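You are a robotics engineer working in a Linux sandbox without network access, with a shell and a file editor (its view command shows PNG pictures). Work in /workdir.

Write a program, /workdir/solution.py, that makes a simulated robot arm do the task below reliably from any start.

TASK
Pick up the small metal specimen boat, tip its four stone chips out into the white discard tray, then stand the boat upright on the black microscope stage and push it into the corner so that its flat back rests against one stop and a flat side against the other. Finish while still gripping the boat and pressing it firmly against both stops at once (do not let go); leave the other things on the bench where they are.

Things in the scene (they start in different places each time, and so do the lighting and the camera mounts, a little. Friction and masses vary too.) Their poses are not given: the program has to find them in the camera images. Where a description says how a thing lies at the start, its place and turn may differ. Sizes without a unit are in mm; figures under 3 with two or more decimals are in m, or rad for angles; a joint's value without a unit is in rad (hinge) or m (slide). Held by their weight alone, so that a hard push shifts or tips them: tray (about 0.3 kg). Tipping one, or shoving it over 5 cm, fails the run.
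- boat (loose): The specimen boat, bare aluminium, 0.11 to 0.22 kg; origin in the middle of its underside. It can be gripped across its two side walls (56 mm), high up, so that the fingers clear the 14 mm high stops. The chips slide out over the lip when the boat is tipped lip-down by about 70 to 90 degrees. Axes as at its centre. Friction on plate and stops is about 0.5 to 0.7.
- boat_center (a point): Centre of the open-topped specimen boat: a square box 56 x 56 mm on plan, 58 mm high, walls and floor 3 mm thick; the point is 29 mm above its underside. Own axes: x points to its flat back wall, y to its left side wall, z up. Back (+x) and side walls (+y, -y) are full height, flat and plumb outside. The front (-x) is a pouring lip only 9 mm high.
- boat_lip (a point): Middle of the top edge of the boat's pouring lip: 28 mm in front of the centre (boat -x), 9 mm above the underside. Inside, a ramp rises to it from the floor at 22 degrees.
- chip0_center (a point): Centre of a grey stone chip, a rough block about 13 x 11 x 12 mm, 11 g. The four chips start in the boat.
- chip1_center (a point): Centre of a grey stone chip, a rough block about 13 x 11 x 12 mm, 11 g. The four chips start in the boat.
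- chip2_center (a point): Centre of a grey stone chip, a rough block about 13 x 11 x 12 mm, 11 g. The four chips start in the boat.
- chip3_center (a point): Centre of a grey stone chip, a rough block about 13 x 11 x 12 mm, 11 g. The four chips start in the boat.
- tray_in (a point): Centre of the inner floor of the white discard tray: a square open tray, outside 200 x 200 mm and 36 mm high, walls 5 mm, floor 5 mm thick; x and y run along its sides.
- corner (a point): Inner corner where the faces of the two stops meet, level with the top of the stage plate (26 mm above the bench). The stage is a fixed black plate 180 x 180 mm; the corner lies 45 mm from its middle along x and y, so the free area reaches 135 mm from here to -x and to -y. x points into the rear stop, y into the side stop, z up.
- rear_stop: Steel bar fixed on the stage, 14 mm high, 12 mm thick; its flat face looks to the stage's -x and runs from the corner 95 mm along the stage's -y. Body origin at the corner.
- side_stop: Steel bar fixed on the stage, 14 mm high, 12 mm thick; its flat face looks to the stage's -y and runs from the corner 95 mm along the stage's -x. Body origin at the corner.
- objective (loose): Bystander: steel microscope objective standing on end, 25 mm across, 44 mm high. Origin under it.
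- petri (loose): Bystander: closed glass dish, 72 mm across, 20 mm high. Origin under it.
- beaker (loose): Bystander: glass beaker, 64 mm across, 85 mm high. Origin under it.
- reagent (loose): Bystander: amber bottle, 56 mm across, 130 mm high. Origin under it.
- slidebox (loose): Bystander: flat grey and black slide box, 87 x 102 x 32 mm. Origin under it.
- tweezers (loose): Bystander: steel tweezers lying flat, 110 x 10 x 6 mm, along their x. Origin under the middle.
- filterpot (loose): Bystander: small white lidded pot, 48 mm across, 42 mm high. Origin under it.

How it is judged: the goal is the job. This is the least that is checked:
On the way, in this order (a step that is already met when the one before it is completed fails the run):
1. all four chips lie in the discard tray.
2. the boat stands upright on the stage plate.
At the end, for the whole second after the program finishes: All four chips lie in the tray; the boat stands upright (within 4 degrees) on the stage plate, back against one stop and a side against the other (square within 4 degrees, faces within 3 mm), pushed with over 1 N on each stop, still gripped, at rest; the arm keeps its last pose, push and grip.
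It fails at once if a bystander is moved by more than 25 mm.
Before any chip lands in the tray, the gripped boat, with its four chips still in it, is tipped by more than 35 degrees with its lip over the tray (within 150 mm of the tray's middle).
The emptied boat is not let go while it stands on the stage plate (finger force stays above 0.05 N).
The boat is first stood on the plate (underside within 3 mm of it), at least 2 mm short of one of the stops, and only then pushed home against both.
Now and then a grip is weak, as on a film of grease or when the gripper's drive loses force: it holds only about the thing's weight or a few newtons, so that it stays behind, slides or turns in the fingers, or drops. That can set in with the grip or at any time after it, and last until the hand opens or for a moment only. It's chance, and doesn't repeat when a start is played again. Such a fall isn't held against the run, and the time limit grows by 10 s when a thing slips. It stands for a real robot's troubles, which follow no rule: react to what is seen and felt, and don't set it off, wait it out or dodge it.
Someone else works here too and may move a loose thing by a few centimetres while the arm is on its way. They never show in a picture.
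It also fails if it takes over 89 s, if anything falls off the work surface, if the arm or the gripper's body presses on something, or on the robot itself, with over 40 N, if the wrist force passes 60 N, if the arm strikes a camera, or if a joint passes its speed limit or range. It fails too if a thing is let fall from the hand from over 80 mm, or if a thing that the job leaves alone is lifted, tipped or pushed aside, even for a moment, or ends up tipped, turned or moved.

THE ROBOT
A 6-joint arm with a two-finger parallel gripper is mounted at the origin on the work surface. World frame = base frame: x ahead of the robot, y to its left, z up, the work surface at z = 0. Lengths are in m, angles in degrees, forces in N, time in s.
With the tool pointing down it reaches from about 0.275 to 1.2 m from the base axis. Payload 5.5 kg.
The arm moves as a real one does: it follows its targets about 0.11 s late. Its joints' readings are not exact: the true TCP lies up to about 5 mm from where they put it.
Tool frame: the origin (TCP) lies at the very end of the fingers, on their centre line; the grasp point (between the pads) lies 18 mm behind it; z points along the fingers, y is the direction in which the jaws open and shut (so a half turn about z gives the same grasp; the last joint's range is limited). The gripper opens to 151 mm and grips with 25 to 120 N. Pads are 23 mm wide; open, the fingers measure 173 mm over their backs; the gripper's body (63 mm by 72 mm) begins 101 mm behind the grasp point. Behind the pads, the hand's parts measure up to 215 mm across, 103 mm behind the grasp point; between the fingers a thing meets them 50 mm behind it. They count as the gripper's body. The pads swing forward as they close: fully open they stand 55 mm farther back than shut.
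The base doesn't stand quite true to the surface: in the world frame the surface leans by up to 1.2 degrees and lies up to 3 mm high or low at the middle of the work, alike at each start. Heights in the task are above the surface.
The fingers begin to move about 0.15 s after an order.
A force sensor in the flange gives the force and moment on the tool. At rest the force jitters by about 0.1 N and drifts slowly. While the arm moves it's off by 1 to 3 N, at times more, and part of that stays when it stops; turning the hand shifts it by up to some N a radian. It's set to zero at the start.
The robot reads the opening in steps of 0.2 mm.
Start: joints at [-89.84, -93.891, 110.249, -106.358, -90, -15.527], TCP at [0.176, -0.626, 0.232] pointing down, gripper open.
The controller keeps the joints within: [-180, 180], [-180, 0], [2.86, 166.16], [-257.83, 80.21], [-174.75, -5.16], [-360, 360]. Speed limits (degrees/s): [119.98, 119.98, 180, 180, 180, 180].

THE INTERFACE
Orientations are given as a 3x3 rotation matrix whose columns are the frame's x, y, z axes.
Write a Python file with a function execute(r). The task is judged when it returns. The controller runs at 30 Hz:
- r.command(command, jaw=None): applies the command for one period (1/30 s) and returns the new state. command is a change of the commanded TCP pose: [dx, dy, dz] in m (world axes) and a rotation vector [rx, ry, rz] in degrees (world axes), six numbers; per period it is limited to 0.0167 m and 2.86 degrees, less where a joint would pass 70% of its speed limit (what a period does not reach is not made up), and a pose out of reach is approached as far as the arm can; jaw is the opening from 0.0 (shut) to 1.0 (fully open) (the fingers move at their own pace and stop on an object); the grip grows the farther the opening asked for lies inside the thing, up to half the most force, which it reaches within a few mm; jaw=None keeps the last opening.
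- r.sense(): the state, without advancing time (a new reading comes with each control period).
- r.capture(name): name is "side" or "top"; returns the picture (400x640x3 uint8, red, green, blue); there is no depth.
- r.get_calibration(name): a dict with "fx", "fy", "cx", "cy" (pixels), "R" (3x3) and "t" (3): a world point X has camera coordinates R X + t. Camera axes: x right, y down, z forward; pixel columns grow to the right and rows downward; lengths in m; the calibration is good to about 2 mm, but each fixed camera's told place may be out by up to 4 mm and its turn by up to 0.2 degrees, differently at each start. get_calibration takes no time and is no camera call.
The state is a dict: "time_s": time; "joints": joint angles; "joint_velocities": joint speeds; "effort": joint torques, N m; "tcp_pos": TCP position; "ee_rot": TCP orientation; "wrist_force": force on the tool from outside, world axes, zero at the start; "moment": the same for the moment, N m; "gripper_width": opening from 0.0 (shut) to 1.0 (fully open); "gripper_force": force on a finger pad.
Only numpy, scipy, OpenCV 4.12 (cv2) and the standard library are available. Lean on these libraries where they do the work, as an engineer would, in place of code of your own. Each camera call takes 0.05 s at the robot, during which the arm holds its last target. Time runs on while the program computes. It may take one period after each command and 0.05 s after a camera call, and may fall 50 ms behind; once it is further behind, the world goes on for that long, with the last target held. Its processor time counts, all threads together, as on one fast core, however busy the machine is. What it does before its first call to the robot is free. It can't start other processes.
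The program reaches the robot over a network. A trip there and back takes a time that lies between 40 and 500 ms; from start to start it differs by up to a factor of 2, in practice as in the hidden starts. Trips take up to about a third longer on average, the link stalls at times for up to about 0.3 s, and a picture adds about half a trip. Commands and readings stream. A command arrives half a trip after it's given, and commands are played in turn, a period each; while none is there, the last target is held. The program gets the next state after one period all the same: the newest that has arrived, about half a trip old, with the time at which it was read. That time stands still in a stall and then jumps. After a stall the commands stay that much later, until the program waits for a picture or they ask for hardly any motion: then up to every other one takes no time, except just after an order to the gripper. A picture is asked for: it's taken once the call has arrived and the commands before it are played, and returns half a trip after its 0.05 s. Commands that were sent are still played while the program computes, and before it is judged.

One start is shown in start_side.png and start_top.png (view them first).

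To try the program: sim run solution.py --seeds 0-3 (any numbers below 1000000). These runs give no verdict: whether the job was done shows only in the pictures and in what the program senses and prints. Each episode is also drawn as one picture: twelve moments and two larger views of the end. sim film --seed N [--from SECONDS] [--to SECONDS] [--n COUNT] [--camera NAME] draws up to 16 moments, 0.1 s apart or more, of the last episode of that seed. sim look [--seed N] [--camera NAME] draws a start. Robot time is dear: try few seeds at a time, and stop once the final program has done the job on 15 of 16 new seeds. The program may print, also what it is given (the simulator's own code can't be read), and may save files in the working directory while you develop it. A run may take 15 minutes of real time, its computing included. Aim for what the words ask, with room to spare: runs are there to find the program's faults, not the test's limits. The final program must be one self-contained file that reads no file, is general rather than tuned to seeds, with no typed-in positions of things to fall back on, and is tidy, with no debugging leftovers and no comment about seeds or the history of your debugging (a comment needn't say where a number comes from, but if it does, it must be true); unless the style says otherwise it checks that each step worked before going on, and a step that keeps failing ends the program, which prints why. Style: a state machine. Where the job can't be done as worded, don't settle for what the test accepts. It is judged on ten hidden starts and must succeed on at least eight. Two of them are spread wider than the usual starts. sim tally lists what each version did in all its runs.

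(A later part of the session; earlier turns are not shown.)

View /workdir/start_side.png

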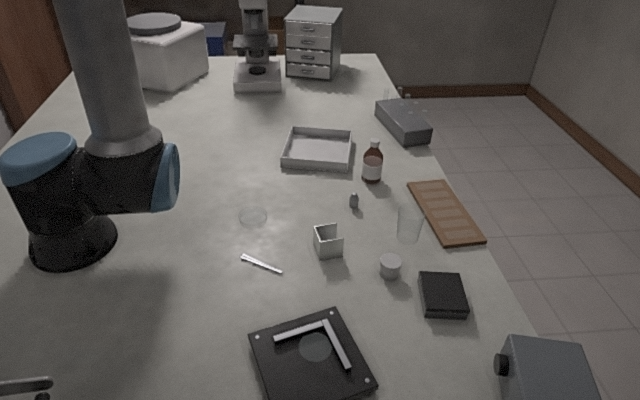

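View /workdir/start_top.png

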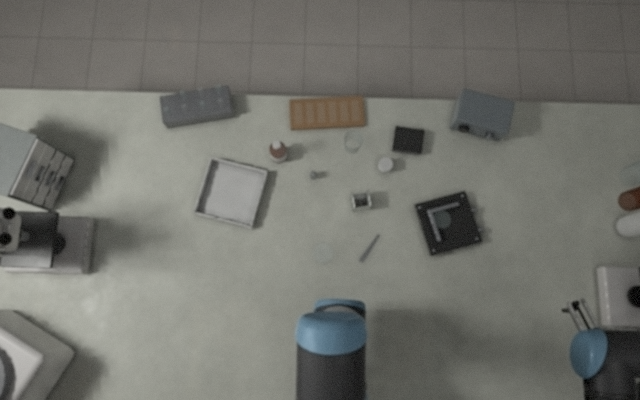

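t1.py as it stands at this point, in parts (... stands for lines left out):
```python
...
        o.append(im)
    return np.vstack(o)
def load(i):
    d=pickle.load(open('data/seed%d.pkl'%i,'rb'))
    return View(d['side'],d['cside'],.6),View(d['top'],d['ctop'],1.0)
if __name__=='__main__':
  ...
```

```bash
cd /workdir; python3 - <<'E'
t=open('part1.py').read()
t=t.replace("from copy import copy\n","from collections import Counter\nfrom copy import copy\n")
t=t.replace("BENCH_Z0, BENCH_SLOPE = 0.0108, np.array([-0.013, -0.004])","BENCH_Z0, BENCH_SLOPE = 0.0105, np.array([-0.012, -0.0035])")
t=t.replace('''        self.K = np.array([[c["fx"], 0, c["cx"]], [0, c["fy"], c["cy"]], [0, 0, 1]])''','''        self.K = np.array([[c["fx"], 0, c["cx"] - 0.5], [0, c["fy"], c["cy"] - 0.5], [0, 0, 1]])  # to array indices''')
t=t.replace('''class Outline:
    """The part of a model that one view sees near one pose; screens are (pose, boxes) in the way."""

    def __init__(self, view, model, pose, screens=()):''','''class Outline:
    """The part of a model that one view sees near one pose, past the `screen` that the arm makes."""

    def __init__(self, view, model, pose, screen=None):''')
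t=t.replace('''        keep = np.ones(len(pts), bool)
        for frame, boxes in screens:
            keep &= unblocked(frame.inv().apply(world), frame.inv().apply(eye), boxes)
''','''        keep = screen.lets_through(world, eye) if screen else np.ones(len(pts), bool)
''').replace("keep.mean()","keep.sum() / max(1, len(keep))")
t=t.replace("screens=()","screen=None").replace("screens","screen")
t=t.replace("def shading_error(view, pose, centre, screen=None):","def shading_error(view, pose, centre):")
t=t.replace("FLAT_THINGS = 20 * MM  # the dish and the tweezers are not looked for: the hand passes above this","FLAT_THINGS = 20 * MM  # the dish and the tweezers are not looked for: the hand stays above this")
a=t.index("def choose_facing")
t=t[:a]+'''def choose_facing(side, top, poses):
    """Of boat poses that share nearly one outline, the (score, pose) that edges and shading fit best."""
    ranked = []
    for pose in poses:
        score, fit = find_near([side], BOAT, pose, 4 * MM, np.arange(-8, 9, 4) * DEG)
        rims = [Outline(side, line, fit) for line in RIM_LINES]
        merit = 2 * score + min([agreement([o], fit)[0] for o in rims if o.share > 0.5] + [0.4])
        merit -= polish(lambda u: shading_error(side, slid(fit, 0.7 * u), poses[0].p), 3, 22)[0]
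        if top:
            top_score, top_fit = search([top], BOAT, [fit], along_bench(grid(5 * MM, MM)))
            shade, _ = polish(lambda u: shading_error(top, slid(top_fit, np.r_[u, 0]), poses[0].p), 2, 12)
            merit += top_score - 0.7 * shade
        ranked.append((merit, score, fit))
    return max(ranked, key=lambda entry: entry[0])[1:]


def find_things(views):
    """Everything on the bench as {model: Thing}, and the views with those things blanked."""
    side, top = views
    things, sightings = {}, []
    for name, model, yaws in (("stage", STAGE, np.arange(0, 360, 6)), ("tray", TRAY, np.arange(0, 90, 5))):
        score, pose = find_anywhere([top], model, yaws * DEG, 8 * MM, things.values(), 80 * MM)
        if score < GOOD_FIT:
            raise Trouble(f"the {name} is not to be seen (fit {score:.2f})")
        sightings.append([find_near([side], model, pose, 24 * MM)[1], pose])
        things[model] = Thing(model, pose)
    rest = views
    for thing, pose in zip(things.values(), register([side.camera, top.camera], sightings)):
        thing.pose = pose
        rest = [v.without(thing) for v in rest]
    for model, yaws, step in ((SLIDEBOX, np.arange(0, 180, 10), 6), (REAGENT, [0], 3),
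                              (BOAT, np.arange(0, 360, 12), 4), (BEAKER, [0], 2.5),
                              (FILTERPOT, [0], 3), (OBJECTIVE, [0], 2)):
        _, pose = find_anywhere(rest, model, np.array(yaws) * DEG, step * MM, things.values(), 20 * MM,
                                BOAT_HALF[2] if model is BOAT else 0.0)
        if model is BOAT:
            score, pose = choose_facing(side, top, [pose @ Pose(R=rot("z", k * np.pi / 2)) for k in range(4)])
            if score < GOOD_FIT:
                raise Trouble(f"the boat is not to be seen (fit {score:.2f})")
        things[model] = Thing(model, pose)
        rest = [v.without(things[model]) for v in rest]
    return things, rest


def support_height(things, pts):
    """Height above the bench of what a boat at these places would rest on."""
    return np.select([things[TRAY].plan_distance(pts) < 0, things[STAGE].plan_distance(pts) < 0],
                     [TRAY_FLOOR, PLATE_TOP], 0.0)


def find_fallen_boat(side, things, lost_at):
    """(score, pose) of a boat that dropped at `lost_at` and stands, or lies on its front, back or rim."""
    bystanders = [t for t in things.values() if t.model not in (BOAT, TRAY, STAGE)]
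    rest = reduce(View.without, bystanders, side)
    found = []
    for offset in grid(0.08, 0.08):
        middle = on_bench(lost_at.p[:2] + offset, lost_at.yaw, BOAT_HALF[2])
        shifts = along_bench(grid(0.04, 2.5 * MM))
        shifts += support_height(things, middle.p + shifts)[:, None] * UP
        poses = [middle @ Pose(R=rot("z", yaw * DEG) @ rot("y", pitch * DEG))
                 for yaw in range(-88, 89, 8) for pitch in (0, -90, 90)]
        found.append(search([rest], BOAT, poses, shifts, taken=bystanders, gap=20 * MM))
    _, pose = max(found, key=lambda f: f[0])
    poses = [pose @ Pose(R=rot("y", k * np.pi / 2)) for k in range(4)]
    return choose_facing(side, None, poses)


def find_in_hand(side, due, screen):
    """(score, pose) of the held boat, which may have slid down from `due` and turned about the pads."""
    across = side.camera.pose.R[:, 0]
    shifts = np.array([a * across - down * UP for a in np.arange(-15, 16, 1.5) * MM
                       for down in np.arange(-9, 28, 1.5) * MM])
    pivot = Pose(PAD_ON_BOAT)
    poses = [due @ pivot @ Pose(R=rot("y", a * DEG)) @ pivot.inv() for a in range(-56, 57, 4)]
    _, pose = search([side], BOAT, poses, shifts, screen)
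    return refine([side], BOAT, pose, screen,
                  lambda p, u: (p @ Pose(R=rot("y", 2 * u[2] * DEG))).moved((u[0] * across + u[1] * UP) * MM))


TRAY_FLOOR_POINTS = np.c_[grid(84 * MM, 2 * MM), np.full(85 * 85, TRAY_FLOOR + 6 * MM)]


def dark_spots(view, tray):
    """A 2 mm map of the tray's floor: how much darker each place is than its surroundings."""
    uv = np.float32(view.camera.project(tray.apply(TRAY_FLOOR_POINTS))).reshape(85, 85, 2)
    floor = cv2.GaussianBlur(cv2.remap(view.gray, uv, None, cv2.INTER_LINEAR, borderMode=cv2.BORDER_REPLICATE),
                             (0, 0), 1)
    bare = np.minimum(*(cv2.morphologyEx(floor, cv2.MORPH_CLOSE, np.ones(k)) for k in ((1, 45), (45, 1))))
    return 1 - floor / bare


def count_chips(spots, spots_when_empty):
    """About how many chips there are, from the dark area; chips that lie on each other count short."""
    new = spots - cv2.dilate(spots_when_empty, np.ones((3, 3)))
    return new[new > 0.06].sum() * 2 * 2 / max(new.max(), 0.25) / CHIP_SPOT_MM2


def clutter(view, spots):
    """For each spot on the bench, the share of the area round it that shows edges."""
    edgy = np.float32(view.edges.reshape(View.BINS, *view.gray.shape).max(0) > 0.4)
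    uv = np.float32(view.camera.project(spots[:, None] + along_bench(grid(45 * MM, 3 * MM))))
    return cv2.remap(edgy, uv, None, cv2.INTER_LINEAR, borderValue=1).mean(1)
'''
t=t.replace("from functools import lru_cache","from functools import lru_cache, reduce")
t=t.replace('''# ---------------------------------------------------------------- seeing

''','''# ---------------------------------------------------------------- seeing

GOOD_FIT = 0.36      # least mean edge strength under a model that is really there
CHIP_SPOT_MM2 = 245  # dark area of one chip with its shadow, as the blurred picture shows it


''')
t=t.replace('''# ---------------------------------------------------------------- geometry
''','''
class Trouble(Exception):
    """A step did not work."""


class WeakGrip(Trouble):
    """The boat gives way in the fingers and has to be gripped anew."""


# ---------------------------------------------------------------- geometry
''')
t=t.replace("TRAY_FLOOR, TRAY_RIM, PLATE_TOP, STOP_TOP, CORNER = 5 * MM, 36 * MM, 26 * MM, 40 * MM, 45 * MM","PAD_ON_BOAT = np.array([4, 0, 15]) * MM  # the usual grip: high on the side walls, over the centre of mass\nTRAY_FLOOR, PLATE_TOP, CORNER = 5 * MM, 26 * MM, 45 * MM")
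open('part1.py','w').write(t)
E
cat > part2.py <<'E'


# ---------------------------------------------------------------- the arm's geometry

D1, A2, A3, D4, D5, D6, TOOL = 0.1807, 0.6127, 0.57155, 0.17415, 0.11985, 0.11655, 0.2825  # UR10e and gripper
JOINT_LOW = np.array([-170, -170, 15, -245, -157, -350]) * DEG
JOINT_HIGH = np.array([170, -10, 160, 68, -23, 350]) * DEG
JOINT_SPEED = np.array([70, 70, 105, 105, 105, 105]) * DEG
MAX_OPENING, BOAT_WIDTH = 151 * MM, 56 * MM


class Posture:
    """Joint angles and links for a row of TCP poses, with elbow and wrist up as at the start."""

    def __init__(self, p, R):
        x, y, z = R[..., 0], R[..., 1], R[..., 2]
        wrist2 = p - (TOOL + D6) * z
        radius = np.maximum(np.hypot(wrist2[:, 0], wrist2[:, 1]), D4)
        q1 = np.arctan2(wrist2[:, 1], wrist2[:, 0]) - np.arcsin(D4 / radius)
        out, across = np.c_[np.cos(q1), np.sin(q1), 0 * q1], np.c_[-np.sin(q1), np.cos(q1), 0 * q1]
        axis5 = np.cross(z, across)
        axis5 /= np.linalg.norm(axis5, axis=1, keepdims=True) + 1e-12
        wrist1 = wrist2 - D5 * axis5
        reach, rise = (wrist1 * out).sum(1), wrist1[:, 2] - D1
        q3 = np.arccos(np.clip((reach ** 2 + rise ** 2 - A2 ** 2 - A3 ** 2) / (2 * A2 * A3), -1, 1))
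        q2 = -np.arctan2(rise, reach) - np.arctan2(A3 * np.sin(q3), A2 + A3 * np.cos(q3))
        q4 = -np.arctan2(axis5[:, 2], (axis5 * out).sum(1)) - np.pi / 2 - q2 - q3
        q5 = -np.arccos(np.clip((z * across).sum(1), -1, 1))
        q6 = np.unwrap(np.arctan2(-(x * across).sum(1), -(y * across).sum(1)))
        self.q = np.c_[q1, q2, q3, q4, q5, q6]
        elbow = D1 * UP + A2 * (np.cos(q2)[:, None] * out - np.sin(q2)[:, None] * UP)
        self.forearm = (elbow + 0.039 * across, wrist1 - 0.135 * across)
        self.wrist = np.stack([wrist1, wrist2, wrist2 + D6 / 2 * z, wrist2 + D6 * z])
        self.links = [(D1 * UP + 0.176 * across, elbow + 0.176 * across), self.forearm, (self.forearm[1], wrist1),
                      (wrist1, wrist2), (wrist2, self.wrist[-1])]


def distance_to_segment(pts, a, b):
    along = np.clip(((pts - a) * (b - a)).sum(-1) / ((b - a) ** 2).sum(-1), 0, 1)
    return np.linalg.norm(pts - a - along[..., None] * (b - a), axis=-1)


def pad_retreat(opening):
    """How far the finger ends stand behind the TCP: they swing on 80 mm links."""
    return 0.08 - np.sqrt(0.08 ** 2 - (opening / 2) ** 2)


def hand_boxes(opening):
    """Body, pads, knuckles and links as boxes in the tool frame."""
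    w, end = opening / 2 / MM, -pad_retreat(opening) / MM
    boxes = [((-32, -43, -285), (32, 43, -119))]
    for s in (1, -1):
        for half_x, inner, outer, back, front in ((12, w, w + 11, end - 38, end),
                                                  (22, w, w + 33, end - 72, end - 38),
                                                  (22, w / 2, w + 22, -130, end - 72)):
            boxes.append(((-half_x, min(s * inner, s * outer), back), (half_x, max(s * inner, s * outer), front)))
    return np.array(boxes) * MM


@lru_cache
def hand_points(opening):
    boxes = hand_boxes(opening)
    counts = [(3, 3, 5)] + [(3, 2, 3)] * (len(boxes) - 1)
    return np.array([p for (low, high), n in zip(boxes, counts) for p in product(*map(np.linspace, low, high, n))])


class Screen:
    """The arm and the hand as something in a camera's way."""

    def __init__(self, tcp, opening):
        self.to_tool, self.boxes = tcp.inv(), hand_boxes(opening)
        self.balls = np.vstack([np.linspace(a[0], b[0], int(np.linalg.norm(b - a) / 0.05) + 2)
                                for a, b in Posture(tcp.p[None], tcp.R[None]).links])

    def lets_through(self, pts, eye):
        past_arm = (distance_to_segment(self.balls[:, None], pts, eye) > 0.07).all(0)
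        return past_arm & unblocked(self.to_tool.apply(pts), self.to_tool.apply(eye), self.boxes)


BOAT_POINTS = np.array(list(product((-1, -0.5, 0, 0.5, 1), (-1, -0.5, 0, 0.5, 1), (-1, 1)))) * BOAT_HALF
STOPS = [(Wire([], [], half, top=40, spacing=1), Pose(np.r_[centre, 0] * MM))
         for centre, half in (((51, 3.5), (6, 53.5)), ((3.5, 51), (53.5, 6)))]


def make_grip(lean, flip=0, pad=PAD_ON_BOAT):
    """The TCP in the boat's frame: pads at `pad` on the side walls, the hand leaning over the back wall."""
    pads = Pose(pad, rot("y", lean) @ rot("x", np.pi) @ rot("z", flip * np.pi))
    return pads @ Pose([0, 0, 18 * MM + pad_retreat(BOAT_WIDTH)])


def distance_to_things(things, pts):
    """Distance from each point to the nearest of the things, the boat apart."""
    nearest = np.full(pts.shape[:-1], np.inf)
    solids = [t for t in things if t.model is not BOAT]
    solids += [Thing(model, t.pose @ place) for t in things if t.model is STAGE for model, place in STOPS]
    for thing in solids:
        local = thing.pose.inv().apply(pts)
        plan, above = thing.model.plan_distance(local), local[..., 2] - thing.model.top
        if thing.model is TRAY:  # only its walls
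            plan = np.abs(plan + 2.5 * MM) - 2.5 * MM
        d = np.hypot(np.maximum(plan, 0), np.maximum(above, 0)) + np.minimum(np.maximum(plan, above), 0)
        nearest = np.minimum(nearest, d)
    return nearest


class Path:
    """A way through poses of the boat (held, or as if held) and, through `grip`, of the TCP.

    If `q6`, the last joint's angle at the start, is given, the first leg turns the long way round
    where the short way would wind that joint up.
    """

    def __init__(self, poses, grip, steps=7, q6=None):
        self.poses, self.grip = poses, grip
        self.turns = np.array([a.turn_to(b) for a, b in zip(poses, poses[1:])])
        self.u = np.linspace(0, len(self.turns), steps * len(self.turns) + 1)
        self.solve(q6 or 0)
        angle = np.linalg.norm(self.turns[0])
        if q6 is not None and abs(self.q[-1, 5]) > 250 * DEG and angle > 20 * DEG:
            self.turns[0] *= 1 - 2 * np.pi / angle
            self.solve(q6)

    def solve(self, q6):
        self.boat, self.tcp = self.at(self.u)
        self.posture = Posture(*self.tcp)
        self.q = self.posture.q
        self.q[:, 5] += 2 * np.pi * np.round((q6 - self.q[0, 5]) / (2 * np.pi))

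    def at(self, u):
        """(positions, rotations) of the boat and of the TCP; u counts the legs."""
        leg = np.minimum(u.astype(int), len(self.turns) - 1)
        share = (u - leg)[:, None]
        ps, Rs = np.array([x.p for x in self.poses]), np.array([x.R for x in self.poses])
        p = ps[leg] + share * (ps[leg + 1] - ps[leg])
        R = Rotation.from_rotvec(share * self.turns[leg]).as_matrix() @ Rs[leg]
        return (p, R), (p + R @ self.grip.p, R @ self.grip.R)

    def durations(self, speed, turn_rate):
        """Least time for each interval of u."""
        R = self.tcp[1]
        angle = np.arccos(np.clip(((R[1:] * R[:-1]).sum((1, 2)) - 1) / 2, -1, 1))
        return np.max([np.linalg.norm(np.diff(self.tcp[0], axis=0), axis=1) / speed, angle / turn_rate,
                       (np.abs(np.diff(self.q, axis=0)) / JOINT_SPEED).max(1)], axis=0) + 1e-6

    def points(self, opening, with_boat=False):
        frames = [(self.tcp, hand_points(opening))] + [(self.boat, BOAT_POINTS)] * with_boat
        return np.concatenate([p[:, None] + local @ R.transpose(0, 2, 1) for (p, R), local in frames], axis=1)

    def clearance(self, things, opening=BOAT_WIDTH, with_boat=False):
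        """Least room between the hand (and boat) and the things, and round the wrist; -1 past a joint's range."""
        if (self.q < JOINT_LOW).any() or (self.q > JOINT_HIGH).any():
            return -1.0
        things, wrist = list(things), self.posture.wrist
        body = self.tcp[0] - np.linspace(0.1, TOOL + D6 / 2, 5)[:, None, None] * self.tcp[1][..., 2]
        return min(distance_to_things(things, self.points(opening, with_boat)).min(),
                   distance_to_things(things, wrist).min() - 0.08,
                   (wrist[..., 2] - bench_z(wrist)).min() - 0.11,
                   np.linalg.norm(wrist - D1 * UP, axis=-1).min() - 0.29,
                   distance_to_segment(body, *self.posture.forearm).min() - 0.11)

    def strain(self):
        """A cost for slow ways and for bending the wrist or the elbow far."""
        wrist, elbow = np.abs(self.q[:, 4] + np.pi / 2).max() - 45 * DEG, self.q[:, 2].max() - 140 * DEG
        return self.durations(0.3, 70 * DEG).sum() + 4 * (max(0, wrist) + max(0, elbow))


# ---------------------------------------------------------------- moving

PERIOD = 1 / 30
FIRM_GRIP = 45  # finger force; a sound grip reads a little over 60
KNOCK = 15      # change of the wrist force within a third of a second
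LAG = 0.22      # from a command to the reading that shows it done, about


class Arm:
    """Keeps the commanded pose, plays paths and watches the wrist force and the grip."""

    def __init__(self, robot):
        self.robot, self.state = robot, robot.sense()
        self.target, self.opening = self.tcp, MAX_OPENING
        self.least_grip = None  # while set, a lower finger force or a lost boat is Trouble
        self.fresh = True       # false while the link stalls

    @property
    def tcp(self):
        return Pose(self.state["tcp_pos"], self.state["ee_rot"])

    @property
    def force(self):
        return np.array(self.state["wrist_force"])

    @property
    def width(self):
        return self.state["gripper_width"] * MAX_OPENING

    @property
    def finger_force(self):
        return self.state["gripper_force"]

    @property
    def q6(self):
        return self.state["joints"][5] * DEG

    def has_boat(self):
        return self.opening < BOAT_WIDTH and abs(self.width - BOAT_WIDTH) < 3 * MM

    def step(self, target=None):
        target = target or self.target
        change = np.r_[target.p - self.target.p, self.target.turn_to(target) / DEG]
        before = self.state["time_s"]
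        self.state = self.robot.command(change.tolist(), self.opening / MAX_OPENING)
        self.target, self.fresh = target, self.state["time_s"] > before
        if self.least_grip is not None and (not self.has_boat() or self.finger_force < self.least_grip):
            raise Trouble(f"finger force fell to {self.finger_force:.0f} N at {self.width / MM:.1f} mm")

    def mean_force(self, readings):
        forces = []
        while len(forces) < readings:
            self.step()
            forces += [self.force] * self.fresh
        return np.mean(forces, axis=0)

    def settle(self):
        for _ in range(60):
            self.step()
            off, turn = np.linalg.norm(self.tcp.p - self.target.p), np.linalg.norm(self.tcp.turn_to(self.target))
            if off < 0.4 * MM and turn < 0.1 * DEG:
                return
        self.target = self.tcp
        if off > 2 * MM or turn > 0.5 * DEG:
            raise Trouble(f"the arm stays {off / MM:.1f} mm and {turn / DEG:.1f} degrees off its target")

    def follow(self, path, speed=0.35, turn_rate=75 * DEG, ramp=0.45, knock=KNOCK):
        """Play a path, its speed and corners smoothed over `ramp` seconds; back off from a knock."""
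        times = np.r_[0, np.cumsum(path.durations(speed, turn_rate))]
        window = np.hanning(round(ramp / PERIOD) + 2)[1:-1]
        ticks = np.arange(-len(window) // 2, times[-1] / PERIOD + len(window) // 2 + 2) * PERIOD
        ps, Rs = (convolve1d(x, window / window.sum(), axis=0, mode="nearest")
                  for x in path.at(np.interp(ticks, times, path.u))[0])
        trail, forces = [self.target], [self.force]
        for p, R in zip(ps, Rotation.from_matrix(Rs).as_matrix()):
            self.step(Pose(p, R) @ path.grip)
            trail.append(self.target)
            forces.append(self.force)
            if np.linalg.norm(forces[-1] - forces[-10:][0]) > knock:
                for pose in trail[:-16:-1]:
                    self.step(pose)
                raise Trouble("the hand ran into something")
        self.settle()

    def move(self, goals, grip, **how):
        self.follow(Path([self.target @ grip.inv(), *goals], grip), **how)

    def open_jaws(self, opening):
        self.least_grip, self.opening = None, opening
        for _ in range(60):
            self.step()
            if abs(self.width - opening) < 2 * MM:
                return
        raise Trouble("the fingers do not open")

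    def close_jaws(self):
        """Close gently, so that the first finger slides the boat to the middle, and then squeeze."""
        for opening in np.arange(self.opening, BOAT_WIDTH - 10 * MM, -2 * MM):
            self.opening = opening
            self.step()
        self.mean_force(9)

    def creep(self, lead, speed):
        """The next step at `speed`. Contacts are very stiff, so the target's `lead` on the arm is bounded."""
        return np.clip(speed * LAG - lead, 0, speed * PERIOD)

    def feel_down(self, reach, speed):
        """Creep down until something pushes back; True if that happened within `reach`."""
        zero, floor = self.mean_force(4)[2], self.target.p[2] - reach
        while self.tcp.p[2] > floor:
            self.step(self.target.moved(-UP * self.creep(self.tcp.p[2] - self.target.p[2], speed)))
            if self.force[2] - zero > 2.5:
                self.step(self.target.moved(UP * (self.tcp.p[2] - self.target.p[2])))
                return True
        return False
E
cat > part3.py <<'E'


# ---------------------------------------------------------------- planning

HOVER = 50 * MM                      # of the open hand above its grip
GUARDED = 22 * MM                    # the last part of a way down, which is felt
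SHORT_OF_STOPS = 20 * MM             # where the boat is first stood
LEANS = np.array([35, 25, 15, 50, -45]) * DEG
POUR_GAPS = np.array([20, 32, 45]) * MM  # between the tipping boat and the tray's floor
POUR = ((0, -25), (20, -25), (40, -25), (55, -22), (70, 5), (85, 32), (97, 42))  # tilt, lip from the tray's middle
BLOCKED = 1e3                        # cost of a way that cannot be taken


def lowest(pose):
    """How far the boat's lowest corner lies below its centre."""
    return BOAT_HALF @ np.abs(pose.R.T @ LEAN[:, 2])


def raised(pose, height):
    return pose.moved(UP * max(0, height + lowest(pose) - pose.height))


def penalty(room, enough):
    return BLOCKED if room < 2 * MM else 20 * max(0, 1 - room / enough) ** 2


def cheapest(options):
    return min(options, key=lambda option: option[0])


def pour_poses(tray, yaw, gap):
    """The boat tipping lip-down, low over the tray's floor; it draws back meanwhile to spread the chips."""
    poses = []
    for tilt, lip_x in POUR:
        tipped = Pose(R=rot("y", -tilt * DEG))
        lip = tipped.apply([-28 * MM, 0, -20 * MM])
        height = TRAY_FLOOR + gap + BOAT_HALF @ np.abs(tipped.R[2])
        poses.append(on_bench(tray.p, yaw) @ tipped.moved([lip_x * MM - lip[0], 0, height]))
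    return poses


def plan_pour(things, start, grip, gaps=POUR_GAPS):
    """(cost, poses) of the best heading and height to pour at."""
    options = []
    for yaw, gap in product(np.arange(0, 360, 20) * DEG, gaps):
        path = Path(pour_poses(things[TRAY].pose, yaw, gap), grip, steps=1)
        turns = sum(np.linalg.norm(path.poses[0].turn_to(pose)) for pose in (start, things[STAGE].pose))
        cost = penalty(path.clearance(things.values()), 25 * MM) + path.strain() + 0.6 * turns + gap / (10 * MM)
        options.append((cost, path.poses))
    return cheapest(options)


def plan_stand(things, grip):
    """(cost, pose) to stand the boat in: its back to the rear stop or, if that is cramped, to the side stop."""
    others, options = [t for t in things.values() if t.model is not STAGE], []
    for facing in (0, 1):
        first, home = (things[STAGE].pose @ Pose([at, at, PLATE_TOP + BOAT_HALF[2]], rot("z", facing * np.pi / 2))
                       for at in (CORNER - BOAT_HALF[0] - SHORT_OF_STOPS, CORNER - BOAT_HALF[0]))
        path = Path([first.moved(UP * 40 * MM), first, home], grip, steps=2)
        options.append((penalty(path.clearance(others), 25 * MM) + path.strain() + facing, first))
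    return cheapest(options)


def plan_grip(things, poured):
    """(cost, lean, pad, opening) of the grip with most room for the fingers and for the rest of the job."""
    boat, options = things[BOAT].pose, []
    for lean in LEANS:
        if options and cheapest(options)[0] < 8:
            break
        later = min(100, plan_stand(things, make_grip(lean))[0])
        later += 0 if poured else min(100, plan_pour(things, boat, make_grip(lean))[0])
        for spare, aside, along in product((18, 13, 10, 7), (0, 7, -7), (0, 8, -9)):
            opening = BOAT_WIDTH + 2 * (spare + abs(aside)) * MM
            pad = PAD_ON_BOAT + np.array([along, aside, 0]) * MM
            path = Path([boat.moved(UP * HOVER), boat], make_grip(lean, pad=pad), steps=2)
            room = min(path.clearance(things.values(), w) for w in np.linspace(opening, BOAT_WIDTH, 3))
            shut = path.points(BOAT_WIDTH)
            too_low = (shut[..., 2] - bench_z(shut)).min() < FLAT_THINGS
            cost = penalty(room, 16 * MM) + penalty(spare * MM, 16 * MM) + (abs(aside) + abs(along)) / 8 + 10 * too_low
            options.append((later + cost, lean, pad, opening))
            if cost == 0:
                break
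    return cheapest(options)


def plan_carry(things, start, goal, grip, q6):
    """The lowest way that clears everything: a boat that slips then has least far to fall."""
    options = []
    for height in np.array([52, 62, 100, 150]) * MM:
        path = Path([raised(start, height), raised(goal, height)], grip, 24, q6)
        options.append((penalty(path.clearance(things.values(), with_boat=True), 14 * MM), path))
        if options[-1][0] == 0:
            break
    return cheapest(options)


def plan_put_down(things, bare_view, boat, grip, on_stage):
    """(cost, pose) of a near, bare place on the bench where the boat can be gripped anew.

    From the stage it leads away from the stops and along the jaws, in which direction even weak fingers drag.
    """
    shifts = along_bench(grid(0.3, 0.02))
    spots = on_bench(boat.p).p + shifts
    fit = (spots[:, :2] > WORK_LOW + 0.08).all(1) & (spots[:, :2] < WORK_HIGH - 0.05).all(1)
    for thing in things.values():
        if thing.model is not BOAT:
            fit &= thing.plan_distance(spots) > 75 * MM
    costs = np.linalg.norm(shifts, axis=1) + 3 * clutter(bare_view, spots)
    if on_stage:
        fit &= ((shifts @ things[STAGE].pose.R)[:, :2] < 5 * MM).all(1)
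        costs += 2 * np.abs(shifts @ boat.R[:, 0])
    others = [t for t in things.values() if t.model is not STAGE]
    for i in np.flatnonzero(fit)[np.argsort(costs[fit])][:40]:
        spot = on_bench(spots[i], boat.yaw, BOAT_HALF[2])
        room = Path([spot.moved(UP * HOVER), spot], grip, steps=2).clearance(things.values(), 92 * MM)
        if on_stage:
            room = min(room, Path([boat, spot], grip, steps=12).clearance(others, with_boat=True))
        if room > 12 * MM:
            return spot
    raise Trouble("no free place to put the boat down")


def fit_tilt(tilts, heights):
    """The tilt at which the underside lies flat, from the heights at which the rocked boat touches."""
    flat, pivot_off = (g.ravel() for g in np.meshgrid(np.arange(-25, 25, 0.1) * DEG, np.arange(-12, 13) * MM))
    rest = heights - BOAT_HALF[0] * np.abs(np.sin(tilts - flat[:, None])) - pivot_off[:, None] * tilts
    misfit = rest.var(1) / (0.1 * MM) ** 2 + (pivot_off / (5 * MM)) ** 2 + (flat / (20 * DEG)) ** 2
    return flat[misfit.argmin()]


# ---------------------------------------------------------------- the job

PUSH = np.array([10.0, 10.0, -3.0])  # along the stage's axes: on the rear stop, the side stop and the plate
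GUIDE = np.array([3.0, 3.0, -1.5])   # the same while the boat still slides
SLIP_DOWN, SLIP_TURN = 8 * MM, 8 * DEG  # more than this in the fingers calls for a new grip
TRIES = 3


class Job:
    """The state machine. Each state is a method that does one step, checks it and returns the next state.

    survey > approach > aim > grasp > lift > carry_to_tray > pour > inspect > carry_to_stage > check_chips
    > stand > push > confirm. Trouble leads to take_stock, and from there on to inspect, stand, put_down or
    look_for_boat.
    """

    def __init__(self, robot):
        self.robot, self.arm = robot, Arm(robot)
        self.cameras = self.things = self.bare_view = self.empty_tray = None
        self.grip, self.opening = make_grip(0), MAX_OPENING
        self.pour_way = self.spot = self.zero = None
        self.poured = self.on_stage = self.grip_doubted = False
        self.pours_begun = self.pours_done = 0
        self.setbacks = Counter()

    def run(self):
        state = self.survey
        while state:
            self.say(state.__name__)
            try:
                state = state()
            except Trouble as trouble:
                self.say(f"{state.__name__} failed: {trouble}")
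                self.setbacks[state.__name__] += 1
                if self.setbacks[state.__name__] >= TRIES:
                    self.say(f"GIVING UP: {state.__name__} failed {TRIES} times")
                    return
                self.grip_doubted |= isinstance(trouble, WeakGrip)
                state = self.take_stock

    # helpers

    def say(self, text):
        print(f"{self.arm.state['time_s']:5.1f} s  {text}")

    def look(self, cameras=2, frames=1):
        """Views from the side camera and, for cameras=2, from the top one."""
        return [View(c, [self.robot.capture(c.name) for _ in range(frames)]) for c in self.cameras[:cameras]]

    @property
    def screen(self):
        return Screen(self.arm.tcp, self.arm.width)

    @property
    def held(self):
        """The boat's pose, going by the arm's target."""
        return self.arm.target @ self.grip.inv()

    def has_moved(self, model, views, reach):
        """Check on a thing that someone may have shifted, and note its new pose."""
        thing, screen = self.things[model], self.screen
        if max(Outline(v, model, thing.pose, screen).share for v in views) < 0.25:
            return False
        here, _ = find_near(views, model, thing.pose, 2 * MM, screen=screen)
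        score, pose = find_near(views, model, thing.pose, reach, np.arange(-35, 36, 5) * DEG, screen)
        if model is BOAT and score < GOOD_FIT:
            raise Trouble(f"the boat is not under the hand (fit {score:.2f})")
        if score < max(GOOD_FIT, here + 0.06):
            return False
        self.say(f"  the {'boat' if model is BOAT else 'tray'} is {np.linalg.norm(pose.p - thing.pose.p) / MM:.0f} mm "
                 "from where it was")
        thing.pose = pose
        return True

    def carry(self, goal):
        cost, path = plan_carry(self.things, self.held, goal, self.grip, self.arm.q6)
        if cost >= BLOCKED:
            raise Trouble("no clear way to carry the boat")
        if path.poses[0].p[2] - self.held.p[2] > 0.1 * MM:
            self.arm.move(path.poses[:1], self.grip, speed=0.12, ramp=0.35)
        self.arm.follow(path, speed=0.25, ramp=0.6)

    def right_boat(self):
        """Bring a tipped boat upright, rising as it turns."""
        boat = self.held
        if boat.R[2, 2] < np.cos(3 * DEG):
            upright = on_bench(boat.p, boat.yaw, max(boat.height + 20 * MM, 85 * MM))
            self.arm.move([raised(boat, boat.height - lowest(boat) + 6 * MM), upright], self.grip)

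    def touch_plate(self, tilt, start, reach, speed):
        """Rock the boat by `tilt` and feel down from `start`; returns how far above the plate it touches."""
        underside = Pose([0, 0, -BOAT_HALF[2]])
        pose = self.spot @ underside @ Pose(R=rot("y", tilt)) @ underside.inv()
        self.arm.move([pose.moved(UP * start)], self.grip, speed=0.1, turn_rate=25 * DEG, ramp=0.3, knock=25)
        self.zero = self.arm.mean_force(3)
        if not self.arm.feel_down(reach, speed):
            raise WeakGrip("the plate does not push back through the grip")
        return self.held.p[2] - pose.p[2]

    # states

    def survey(self):
        self.cameras = [Camera(name, self.robot.get_calibration(name), blur)
                        for name, blur in (("side", 0.6), ("top", 1.0))]
        views = self.look(frames=2)
        self.things, (self.bare_view, _) = find_things(views)
        self.empty_tray = [dark_spots(v, self.things[TRAY].pose) for v in views]
        return self.approach

    def approach(self):
        boat = self.things[BOAT].pose
        cost, lean, pad, self.opening = plan_grip(self.things, self.poured)
        if cost >= BLOCKED:
            raise Trouble("no room for the fingers round the boat")
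        self.grip = min((make_grip(lean, flip, pad) for flip in (0, 1)),
                        key=lambda grip: np.linalg.norm(self.arm.target.turn_to(boat @ grip)))
        self.say(f"  lean {lean / DEG:.0f} degrees, opening {self.opening / MM:.0f} mm")
        self.arm.opening = self.opening
        high = boat.moved(UP * 0.15)
        if self.held.p[2] < high.p[2]:
            self.arm.move([self.held.moved(UP * (high.p[2] - self.held.p[2]))], self.grip)
        self.arm.follow(Path([self.held, high, boat.moved(UP * HOVER)], self.grip, 12, self.arm.q6))
        return self.aim

    def aim(self):
        """Look again from just above the boat."""
        views = self.look(frames=1)
        tray_moved = self.has_moved(TRAY, views, 60 * MM)
        tray_near = self.things[TRAY].plan_distance(self.things[BOAT].pose.p) < 0.1
        if self.has_moved(BOAT, views[:1], 70 * MM) or (tray_moved and tray_near):
            self.setbacks["shifted"] += 1
            if self.setbacks["shifted"] > TRIES:
                raise Trouble("the boat is never where it was seen")
            return self.approach
        return self.grasp

    def grasp(self):
        self.arm.move([self.things[BOAT].pose], self.grip, speed=0.06)
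        self.arm.close_jaws()
        self.grip.p[1] = 0  # the fingers have centred the boat
        self.grip_doubted = False
        if not self.arm.has_boat() or self.arm.finger_force < FIRM_GRIP:
            found = f"{self.arm.finger_force:.0f} N at {self.arm.width / MM:.1f} mm"
            self.arm.open_jaws(self.opening)
            raise Trouble(f"no firm grip: {found}")
        self.arm.least_grip = FIRM_GRIP
        return self.lift

    def lift(self):
        """Lift a little and see that the boat comes along; if not, lower it and let go."""
        rest, rise = self.held, 16 * MM
        _, seen = find_near(self.look(1), BOAT, rest, 8 * MM, screen=self.screen)
        try:
            self.arm.move([rest.moved(UP * rise)], self.grip, speed=0.05, knock=np.inf)
            lags = np.arange(-4 * MM, rise + 3 * MM, MM)
            due = seen.moved(UP * rise)
            scores = agreement([Outline(self.look(1)[0], BOAT, due, self.screen)], due, -lags[:, None] * UP)
            if scores.max() > scores[lags < 5 * MM].max() + 0.08:
                raise Trouble(f"the boat stays {lags[scores.argmax()] / MM:.0f} mm behind")
        except Trouble:
            if self.arm.has_boat():
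                self.arm.least_grip = None
                if not self.arm.feel_down(self.held.p[2] - rest.p[2], 7 * MM):
                    self.say("  back down without feeling the bench")
                self.arm.open_jaws(self.opening)
            raise
        self.right_boat()
        return self.inspect if self.poured else self.carry_to_tray

    def carry_to_tray(self):
        gaps = POUR_GAPS[1:] if self.pours_begun else POUR_GAPS  # chips may lie in the tray
        cost, self.pour_way = plan_pour(self.things, self.held, self.grip, gaps)
        if cost >= BLOCKED:
            raise WeakGrip("this grip leaves no room to pour")
        self.carry(self.pour_way[0])
        if self.has_moved(TRAY, self.look(), 60 * MM):
            self.setbacks["shifted"] += 1
            if self.setbacks["shifted"] > TRIES:
                raise Trouble("the tray is never where it was seen")
            return self.carry_to_tray
        return self.pour

    def pour(self):
        self.pours_begun += 1
        self.arm.move(self.pour_way[:1], self.grip, speed=0.1, ramp=0.35)
        self.arm.move(self.pour_way[1:], self.grip, turn_rate=40 * DEG)
        self.arm.mean_force(10)
        self.right_boat()
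        self.poured = True
        self.pours_done += 1
        return self.inspect

    def inspect(self):
        """Show the boat's side to the side camera, to see whether it has slid or turned in the fingers."""
        between = (self.things[TRAY].pose.p + self.things[STAGE].pose.p) / 2
        stands = [on_bench(between + [dx, 0, 0], yaw * DEG, BOAT_HALF[2]) for yaw in (20, 160) for dx in (0, -0.08)]
        ways = ((plan_carry(self.things, self.held, s, self.grip, self.arm.q6), s) for s in stands)
        _, stand = cheapest((cost + 30 * path.poses[1].height + path.strain() + 5 * abs(s.yaw), s)
                            for (cost, path), s in ways)
        self.carry(stand)
        score, seen = find_in_hand(self.look(1, frames=2)[0], self.held, self.screen)
        down = (self.held.apply(PAD_ON_BOAT) - seen.apply(PAD_ON_BOAT))[2]
        turn = self.held.turn_to(seen) @ seen.R[:, 1]
        self.say(f"  the boat sits {down / MM:.0f} mm low and {turn / DEG:.0f} degrees turned (fit {score:.2f})")
        if score > GOOD_FIT and (down > SLIP_DOWN or abs(turn) > SLIP_TURN):
            self.grip = seen.inv() @ self.arm.target
            self.poured = self.poured and abs(turn) < 2 * SLIP_TURN
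            raise WeakGrip("the boat has slipped in the fingers")
        return self.carry_to_stage if self.poured else self.carry_to_tray

    def carry_to_stage(self):
        cost, self.spot = plan_stand(self.things, self.grip)
        if cost >= BLOCKED:
            raise WeakGrip("this grip leaves no room at the stage")
        self.carry(self.spot)
        return self.check_chips

    def check_chips(self):
        views = self.look(frames=2)
        self.has_moved(TRAY, views, 60 * MM)
        tray = self.things[TRAY].pose
        top_sees = self.screen.lets_through(tray.apply(TRAY_FLOOR_POINTS[::13]), views[1].camera.pose.p).mean() > 0.9
        chips = count_chips(dark_spots(views[int(top_sees)], tray), self.empty_tray[int(top_sees)])
        self.say(f"  about {chips:.1f} chips in the tray")
        # After two full pours none can be left in the boat: a count near three then means a heap.
        if chips < (3.3 if self.pours_done < 2 else 2.4):
            self.poured = False
            raise Trouble("chips are missing from the tray")
        return self.stand

    def stand(self):
        """Touch the plate with the front and the back edge in turn, and stand the boat flat between them."""
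        tilts = [2.5 * DEG]
        start = min(GUARDED, self.held.p[2] - self.spot.p[2] + 4 * MM)
        self.on_stage = True
        heights = [self.touch_plate(tilts[0], start, start + 7 * MM, 7 * MM)]
        if heights[0] > 13 * MM:
            raise WeakGrip(f"the boat touches {heights[0] / MM:.0f} mm early")
        flat = -np.inf
        while not min(tilts) + DEG < flat < max(tilts) - DEG:
            if len(tilts) > 4:
                raise WeakGrip("the boat does not lie flat on the plate at any tilt")
            tilt = min(tilts) - 5 * DEG if flat < np.mean(tilts) else max(tilts) + 5 * DEG
            rise = 1.25 * BOAT_HALF[0] * abs(tilt - tilts[-1]) + 0.5 * MM
            heights.append(self.touch_plate(tilt, heights[-1] + rise, 2 * rise + 2 * MM, 5 * MM))
            tilts.append(tilt)
            flat = fit_tilt(np.array(tilts), np.array(heights))
        height = self.touch_plate(flat, min(heights) + 1.5 * MM, 7 * MM, 4 * MM)
        self.say(f"  flat at {flat / DEG:.1f} degrees, {height / MM:.1f} mm above the plate as seen")
        if height > min(heights):
            raise Trouble("the boat stands no lower than it did on an edge")
        self.grip = self.spot.inv() @ self.arm.target
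        return self.push

    def push(self):
        """Slide towards both stops; each axis changes from creeping to holding a force once it touches."""
        arm, axes, start = self.arm, self.things[STAGE].pose.R, self.arm.target.p
        touching, steady = np.array([False, False, True]), 0
        limit = np.array([SHORT_OF_STOPS + 11 * MM] * 2 + [3 * MM])
        for _ in range(round(16 / PERIOD)):
            push, travel = (self.zero - arm.force) @ axes, (arm.tcp.p - start) @ axes
            lead = (arm.target.p - arm.tcp.p) @ axes
            if (np.abs(travel) > limit).any():
                kind = Trouble if touching.all() and not self.setbacks["push"] else WeakGrip
                raise kind(f"the fingers slide on the boat, pushing with {push.round(1)} N")
            met = ~touching & (push > 5.5)
            limit[met] = travel[met] + 2.5 * MM
            touching |= met
            error = (PUSH if touching.all() else GUIDE) - push
            step = np.where(touching, np.clip(error, -12, 12) * 0.0035 * MM * arm.fresh, arm.creep(lead, 4.5 * MM))
            step[met] = -lead[met]
            arm.step(arm.target.moved(axes @ step))
            steady = steady + arm.fresh if touching.all() and np.abs(error).max() < 2 else 0
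            if steady > 8:
                self.say(f"  home after {travel[0] / MM:.1f} and {travel[1] / MM:.1f} mm")
                if travel[:2].min() < 3 * MM:
                    raise Trouble("the boat was blocked before it had slid")
                return self.confirm
        raise WeakGrip(f"the push does not build up: {push.round(1)} N")

    def confirm(self):
        """Hold still and see that the push and the grip last."""
        self.arm.mean_force(8)
        push = (self.zero - self.arm.mean_force(6)) @ self.things[STAGE].pose.R
        if push[:2].min() < 0.6 * PUSH[0]:
            raise Trouble(f"the push fades to {push.round(1)} N")
        self.say(f"DONE: {push[0]:.1f} N on the rear stop, {push[1]:.1f} N on the side stop, "
                 f"{-push[2]:.1f} N on the plate, grip {self.arm.finger_force:.0f} N")
        return None

    def take_stock(self):
        """Come to rest after trouble and pick the way on from what the fingers feel."""
        arm = self.arm
        arm.least_grip = None
        arm.mean_force(10)
        if not self.things:
            return self.survey
        if not arm.has_boat():
            return self.look_for_boat
        weak = self.grip_doubted or arm.finger_force < FIRM_GRIP
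        arm.least_grip = 0 if weak else FIRM_GRIP
        if self.on_stage:
            back = self.spot.moved(UP * (self.held.p[2] - self.spot.p[2] + 2 * MM))
            arm.move([Pose(back.p, self.held.R)], self.grip, speed=0.03, knock=np.inf)
            return self.put_down if weak else self.stand
        self.right_boat()
        return self.put_down if weak else self.inspect

    def put_down(self):
        """Stand the boat on the bench, never on the stage, and let go, in order to grip it anew."""
        spot = plan_put_down(self.things, self.bare_view, self.held, self.grip, self.on_stage)
        if self.on_stage:
            self.arm.move([spot.moved(UP * (self.held.height - spot.height))], self.grip, speed=0.1)
            self.on_stage = False
        else:
            self.carry(spot)
        self.arm.move([spot.moved(UP * GUARDED)], self.grip, speed=0.08)
        if not self.arm.feel_down(GUARDED + 2 * MM, 7 * MM):
            self.say("  down without feeling the bench")
        self.arm.open_jaws(BOAT_WIDTH + 36 * MM)
        self.things[BOAT].pose = spot
        return self.approach

    def look_for_boat(self):
        """Take the empty hand out of the side camera's way and find the boat where it was lost."""
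        lost_at, self.on_stage = self.held, False
        self.arm.open_jaws(self.opening)
        self.arm.move([lost_at.moved(UP * max(0.01, 0.17 - lost_at.height))], self.grip, speed=0.25, knock=np.inf)
        aside = [on_bench(lost_at.p + [0, 0.08, 0], lost_at.yaw, 0.2) @ make_grip(0, flip) for flip in (0, 1)]
        self.arm.move([min(aside, key=lambda tcp: np.linalg.norm(self.arm.target.turn_to(tcp)))], Pose())
        views = self.look(frames=2)
        self.has_moved(TRAY, views, 60 * MM)
        score, pose = find_fallen_boat(views[0], self.things, lost_at)
        if score < GOOD_FIT:
            raise Trouble(f"the boat is not to be seen where it was lost (fit {score:.2f})")
        self.say(f"  found {np.linalg.norm((pose.p - lost_at.p)[:2]) / MM:.0f} mm away, "
                 f"tipped by {np.arcsin(np.clip(pose.R[2, 0], -1, 1)) / DEG:.0f} degrees (fit {score:.2f})")
        self.things[BOAT].pose = pose
        if pose.R[2, 0] > 0.7 and self.things[TRAY].plan_distance(pose.p) < 0:
            self.poured = True  # it lies on its open front in the tray
        return self.approach


def execute(r):
    Job(r).run()
E
cat part1.py part2.py part3.py > solution.py
cat > t7.py <<'E'
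import os;os.environ['OPENBLAS_NUM_THREADS']='1'
import pickle,time,solution as S
from solution import *
from multiprocessing import Pool
names={v:k for k,v in vars(S).items() if isinstance(v,(Wire,Round))}
def one(i):
    d=pickle.load(open('data/seed%d.pkl'%i,'rb'))
    V=[View(Camera(n,d['c'+n],b),d[n]) for n,b in(('side',.6),('top',1.0))]
    th,rest=find_things(V);b=th[BOAT].pose
    t0=time.time();c,lean,pad,op=plan_grip(th,False);t1=time.time();g=make_grip(lean,0,pad)
    room=min(Path([b.moved(UP*HOVER),b],g,2).clearance(th.values(),w) for w in np.linspace(op,BOAT_WIDTH,3))
    g=make_grip(lean);cp,w=plan_pour(th,b,g);cs,sp=plan_stand(th,g)
    cc,pa=plan_carry(th,b,w[0],g,0)
    try: pd=(plan_put_down(th,rest[0],sp,g,True).p-sp.p)@sp.R/MM
    except Trouble: pd=np.full(3,np.nan)
    return '%d yaw %d %.1fs lean %d pad %s op %d room %d | pour %.1f yaw %d gap %d room %d| stand %.1f yaw %d | carry %.1f h %d| drag %s'%(i,b.yaw/DEG,t1-t0,round(lean/DEG),(pad/MM).round(),round(op/MM),room/MM,cp,w[0].yaw/DEG,round(w[0].height/MM-34),Path(w,g).clearance(th.values())/MM,cs,sp.yaw/DEG,cc,pa.poses[0].height/MM-28.5,pd[:2].round()),{names[m]:(x.pose.p,x.pose.R) for m,x in th.items()}
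with Pool(4) as p:R=p.map(one,range(56))
print('\n'.join(r[0] for r in R));pickle.dump([r[1] for r in R],open('data/things.pkl','wb'))
E
python3 t7.py
```

```text
0 yaw 32 0.2s lean 35 pad [-5.  0. 15.] op 92 room 14 | pour 5.0 yaw 0 gap 20 room 32| stand 0.2 yaw 19 | carry 0.0 h 52| drag [   5. -171.]
1 yaw -83 0.2s lean 35 pad [ 4.  0. 15.] op 82 room 17 | pour 4.4 yaw -80 gap 20 room 34| stand 0.2 yaw -9 | carry 0.0 h 52| drag [-139. -144.]
2 yaw -45 0.1s lean 35 pad [ 4.  0. 15.] op 92 room 41 | pour 4.9 yaw -80 gap 20 room 35| stand 0.2 yaw 7 | carry 0.0 h 52| drag [-157. -120.]
3 yaw 163 0.1s lean 35 pad [ 4.  0. 15.] op 92 room 20 | pour 5.0 yaw 79 gap 20 room 34| stand 0.2 yaw 10 | carry 0.0 h 52| drag [   4. -306.]
4 yaw 109 0.1s lean 35 pad [ 4.  0. 15.] op 92 room 55 | pour 4.3 yaw 59 gap 20 room 31| stand 0.2 yaw 17 | carry 0.0 h 52| drag [   3. -253.]
5 yaw -50 0.1s lean 35 pad [ 4.  0. 15.] op 92 room 21 | pour 5.0 yaw -80 gap 20 room 30| stand 0.2 yaw 15 | carry 0.0 h 52| drag [  -4. -165.]
6 yaw 30 0.1s lean 35 pad [ 4.  0. 15.] op 92 room 31 | pour 4.4 yaw -19 gap 20 room 31| stand 0.2 yaw 14 | carry 0.0 h 52| drag [-165.    1.]
7 yaw -53 0.1s lean 35 pad [ 4.  0. 15.] op 92 room 80 | pour 4.7 yaw -80 gap 20 room 30| stand 0.2 yaw 16 | carry 0.0 h 52| drag [-170.  -11.]
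8 yaw 83 0.1s lean 35 pad [ 4.  0. 15.] op 92 room 54 | pour 5.0 yaw -19 gap 20 room 32| stand 0.2 yaw -4 | carry 0.0 h 52| drag [nan nan]
9 yaw -155 0.2s lean 35 pad [-5.  0. 15.] op 92 room 13 | pour 5.1 yaw -160 gap 20 room 34| stand 0.2 yaw 1 | carry 0.0 h 52| drag [  -5. -200.]
10 yaw -67 0.1s lean 35 pad [ 4.  0. 15.] op 92 room 54 | pour 5.2 yaw -80 gap 20 room 34| stand 0.2 yaw 3 | carry 0.0 h 52| drag [-149. -130.]
11 yaw 0 0.1s lean 35 pad [ 4.  0. 15.] op 92 room 69 | pour 4.5 yaw 59 gap 20 room 30| stand 0.2 yaw 12 | carry 0.0 h 52| drag [   0. -286.]
12 yaw 128 0.1s lean 35 pad [ 4.  0. 15.] op 92 room 51 | pour 4.6 yaw 59 gap 20 room 31| stand 0.2 yaw 14 | carry 0.0 h 52| drag [ -87. -184.]
13 yaw -123 0.1s lean 35 pad [ 4.  0. 15.] op 92 room 52 | pour 4.7 yaw -100 gap 20 room 32| stand 0.2 yaw 3 | carry 0.0 h 52| drag [-163.  -49.]
14 yaw -150 0.8s lean 50 pad [12. -7. 15.] op 96 room 9 | pour 5.1 yaw -59 gap 20 room 35| stand 0.2 yaw 14 | carry 0.0 h 52| drag [-165.    3.]
15 yaw -71 0.1s lean 35 pad [ 4.  0. 15.] op 92 room 68 | pour 4.3 yaw -80 gap 20 room 34| stand 0.2 yaw 3 | carry 0.0 h 52| drag [ -10. -180.]
16 yaw -138 0.8s lean 50 pad [12. -7. 15.] op 96 room 8 | pour 4.8 yaw -80 gap 20 room 35| stand 0.2 yaw -3 | carry 0.0 h 52| drag [nan nan]
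17 yaw 3 0.1s lean 35 pad [ 4.  0. 15.] op 92 room 57 | pour 4.4 yaw 39 gap 20 room 30| stand 0.2 yaw -11 | carry 0.0 h 52| drag [  -3. -184.]
18 yaw 71 0.1s lean 35 pad [ 4.  0. 15.] op 92 room 57 | pour 4.1 yaw 59 gap 20 room 32| stand 0.2 yaw 1 | carry 0.0 h 52| drag [  -5. -200.]
19 yaw -172 0.2s lean 35 pad [-5.  0. 15.] op 92 room 12 | pour 5.2 yaw 120 gap 20 room 30| stand 0.2 yaw 18 | carry 0.0 h 52| drag [-170.   -6.]
20 yaw -119 0.1s lean 35 pad [ 4.  0. 15.] op 92 room 84 | pour 4.6 yaw -100 gap 20 room 35| stand 0.2 yaw -8 | carry 0.0 h 52| drag [-172.  -65.]
21 yaw -74 0.1s lean 35 pad [ 4.  0. 15.] op 92 room 90 | pour 4.5 yaw -80 gap 20 room 30| stand 0.2 yaw 3 | carry 0.0 h 52| drag [nan nan]
22 yaw 124 0.1s lean 35 pad [ 4.  0. 15.] op 92 room 58 | pour 4.7 yaw 59 gap 20 room 30| stand 0.2 yaw 1 | carry 0.0 h 52| drag [  -5. -260.]
23 yaw -160 0.1s lean 35 pad [ 4.  0. 15.] op 92 room 68 | pour 5.0 yaw -80 gap 20 room 35| stand 0.2 yaw -9 | carry 0.0 h 52| drag [-114. -162.]
24 yaw 41 0.1s lean 35 pad [ 4.  0. 15.] op 92 room 51 | pour 4.4 yaw 59 gap 20 room 30| stand 0.2 yaw -16 | carry 0.0 h 52| drag [ -89. -193.]
25 yaw -92 0.1s lean 35 pad [ 4.  0. 15.] op 92 room 95 | pour 4.8 yaw -59 gap 20 room 26| stand 0.2 yaw -16 | carry 0.0 h 52| drag [ -12. -170.]
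26 yaw -28 0.1s lean 35 pad [ 4.  0. 15.] op 92 room 84 | pour 4.9 yaw -80 gap 20 room 34| stand 0.2 yaw -10 | carry 0.0 h 52| drag [-180.  -13.]
27 yaw 20 0.1s lean 35 pad [ 4.  0. 15.] op 92 room 64 | pour 4.2 yaw 39 gap 20 room 31| stand 0.2 yaw 15 | carry 0.0 h 52| drag [ -13. -204.]
28 yaw -155 0.1s lean 35 pad [ 4.  0. 15.] op 92 room 17 | pour 5.1 yaw -160 gap 20 room 32| stand 0.2 yaw -7 | carry 0.0 h 52| drag [ -12. -203.]
29 yaw 150 0.2s lean 25 pad [ 4.  0. 15.] op 92 room 40 | pour 5.2 yaw 59 gap 20 room 22| stand 0.2 yaw 4 | carry 0.0 h 52| drag [-150. -128.]
30 yaw -12 0.1s lean 35 pad [ 4.  0. 15.] op 92 room 22 | pour 4.3 yaw 39 gap 20 room 30| stand 0.2 yaw 16 | carry 0.0 h 52| drag [   1. -209.]
31 yaw 70 0.1s lean 35 pad [ 4.  0. 15.] op 92 room 37 | pour 4.3 yaw 59 gap 20 room 30| stand 0.2 yaw -14 | carry 0.0 h 52| drag [ -97. -189.]
32 yaw -159 0.3s lean 25 pad [ 4.  0. 15.] op 92 room 14 | pour 5.1 yaw -120 gap 20 room 22| stand 0.2 yaw -17 | carry 0.0 h 52| drag [ -54. -163.]
33 yaw 110 0.1s lean 35 pad [ 4.  0. 15.] op 92 room 20 | pour 4.7 yaw 99 gap 20 room 32| stand 0.2 yaw -10 | carry 0.0 h 52| drag [-180.  -12.]
34 yaw -102 0.1s lean 35 pad [ 4.  0. 15.] op 92 room 96 | pour 4.9 yaw -80 gap 20 room 34| stand 0.2 yaw 14 | carry 0.0 h 52| drag [   4. -228.]
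35 yaw -120 0.1s lean 35 pad [ 4.  0. 15.] op 92 room 19 | pour 5.1 yaw -80 gap 20 room 32| stand 0.2 yaw 18 | carry 0.0 h 52| drag [-170.   -7.]
36 yaw -38 0.1s lean 35 pad [ 4.  0. 15.] op 92 room 82 | pour 4.9 yaw -80 gap 20 room 32| stand 0.2 yaw -2 | carry 0.0 h 52| drag [  -9. -221.]
37 yaw 60 0.2s lean 35 pad [12.  0. 15.] op 92 room 13 | pour 5.1 yaw 99 gap 20 room 33| stand 0.2 yaw -19 | carry 0.0 h 52| drag [-164.  -16.]
38 yaw -164 0.2s lean 25 pad [ 4.  0. 15.] op 92 room 21 | pour 5.6 yaw -160 gap 20 room 22| stand 0.2 yaw 6 | carry 0.0 h 52| drag [  -4. -201.]
39 yaw 92 0.1s lean 35 pad [ 4.  0. 15.] op 92 room 54 | pour 4.3 yaw 59 gap 20 room 30| stand 0.2 yaw 0 | carry 0.0 h 52| drag [  -0. -180.]
40 yaw 54 0.1s lean 35 pad [ 4.  0. 15.] op 92 room 26 | pour 4.2 yaw 59 gap 20 room 30| stand 0.2 yaw -8 | carry 0.0 h 52| drag [ -45. -230.]
41 yaw -126 0.1s lean 35 pad [ 4.  0. 15.] op 92 room 54 | pour 5.3 yaw -140 gap 20 room 30| stand 0.2 yaw 15 | carry 0.0 h 52| drag [ -11. -184.]
42 yaw -164 0.1s lean 35 pad [ 4.  0. 15.] op 92 room 45 | pour 4.9 yaw -160 gap 20 room 33| stand 0.2 yaw -17 | carry 0.0 h 52| drag [-164.  -10.]
43 yaw 46 0.1s lean 35 pad [ 4.  0. 15.] op 92 room 60 | pour 4.3 yaw 59 gap 20 room 31| stand 0.2 yaw 10 | carry 0.0 h 52| drag [ -14. -181.]
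44 yaw -55 0.1s lean 35 pad [ 4.  0. 15.] op 92 room 78 | pour 4.8 yaw -80 gap 20 room 33| stand 0.2 yaw -8 | carry 0.0 h 52| drag [ -53. -190.]
45 yaw 25 0.1s lean 35 pad [ 4.  0. 15.] op 92 room 26 | pour 5.2 yaw -19 gap 20 room 34| stand 0.2 yaw -14 | carry 0.0 h 52| drag [-165.   -0.]
46 yaw -39 0.1s lean 35 pad [ 4.  0. 15.] op 92 room 83 | pour 5.0 yaw 59 gap 20 room 31| stand 0.2 yaw 7 | carry 0.0 h 52| drag [  -5. -201.]
47 yaw 64 0.1s lean 35 pad [ 4.  0. 15.] op 92 room 60 | pour 4.0 yaw 59 gap 20 room 32| stand 0.2 yaw 9 | carry 0.0 h 52| drag [ -11. -201.]
48 yaw 62 0.1s lean 35 pad [ 4.  0. 15.] op 92 room 45 | pour 4.2 yaw 59 gap 20 room 30| stand 0.2 yaw -13 | carry 0.0 h 52| drag [ -29. -315.]
49 yaw -9 0.1s lean 35 pad [ 4.  0. 15.] op 92 room 45 | pour 5.0 yaw -19 gap 20 room 34| stand 0.2 yaw 6 | carry 0.0 h 52| drag [  -2. -181.]
50 yaw 2 0.1s lean 35 pad [ 4.  0. 15.] op 92 room 18 | pour 4.7 yaw -19 gap 20 room 34| stand 0.2 yaw -6 | carry 0.0 h 52| drag [-181.   -1.]
51 yaw -117 0.1s lean 35 pad [ 4.  0. 15.] op 92 room 29 | pour 4.6 yaw -80 gap 20 room 33| stand 0.2 yaw -4 | carry 0.0 h 52| drag [  -4. -181.]
52 yaw 157 0.1s lean 35 pad [ 4.  0. 15.] op 92 room 34 | pour 5.1 yaw 120 gap 20 room 31| stand 0.2 yaw -10 | carry 0.0 h 52| drag [-180.  -12.]
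53 yaw -116 0.1s lean 35 pad [ 4.  0. 15.] op 92 room 16 | pour 5.4 yaw -140 gap 20 room 30| stand 0.2 yaw 15 | carry 0.0 h 52| drag [   2. -291.]
54 yaw 133 0.1s lean 35 pad [ 4.  0. 15.] op 92 room 48 | pour 4.6 yaw 59 gap 20 room 32| stand 0.2 yaw 17 | carry 0.0 h 52| drag [  -1. -209.]
55 yaw -124 0.1s lean 35 pad [ 4.  0. 15.] op 92 room 44 | pour 5.3 yaw -140 gap 20 room 30| stand 0.2 yaw -13 | carry 0.0 h 52| drag [ -36. -193.]
```

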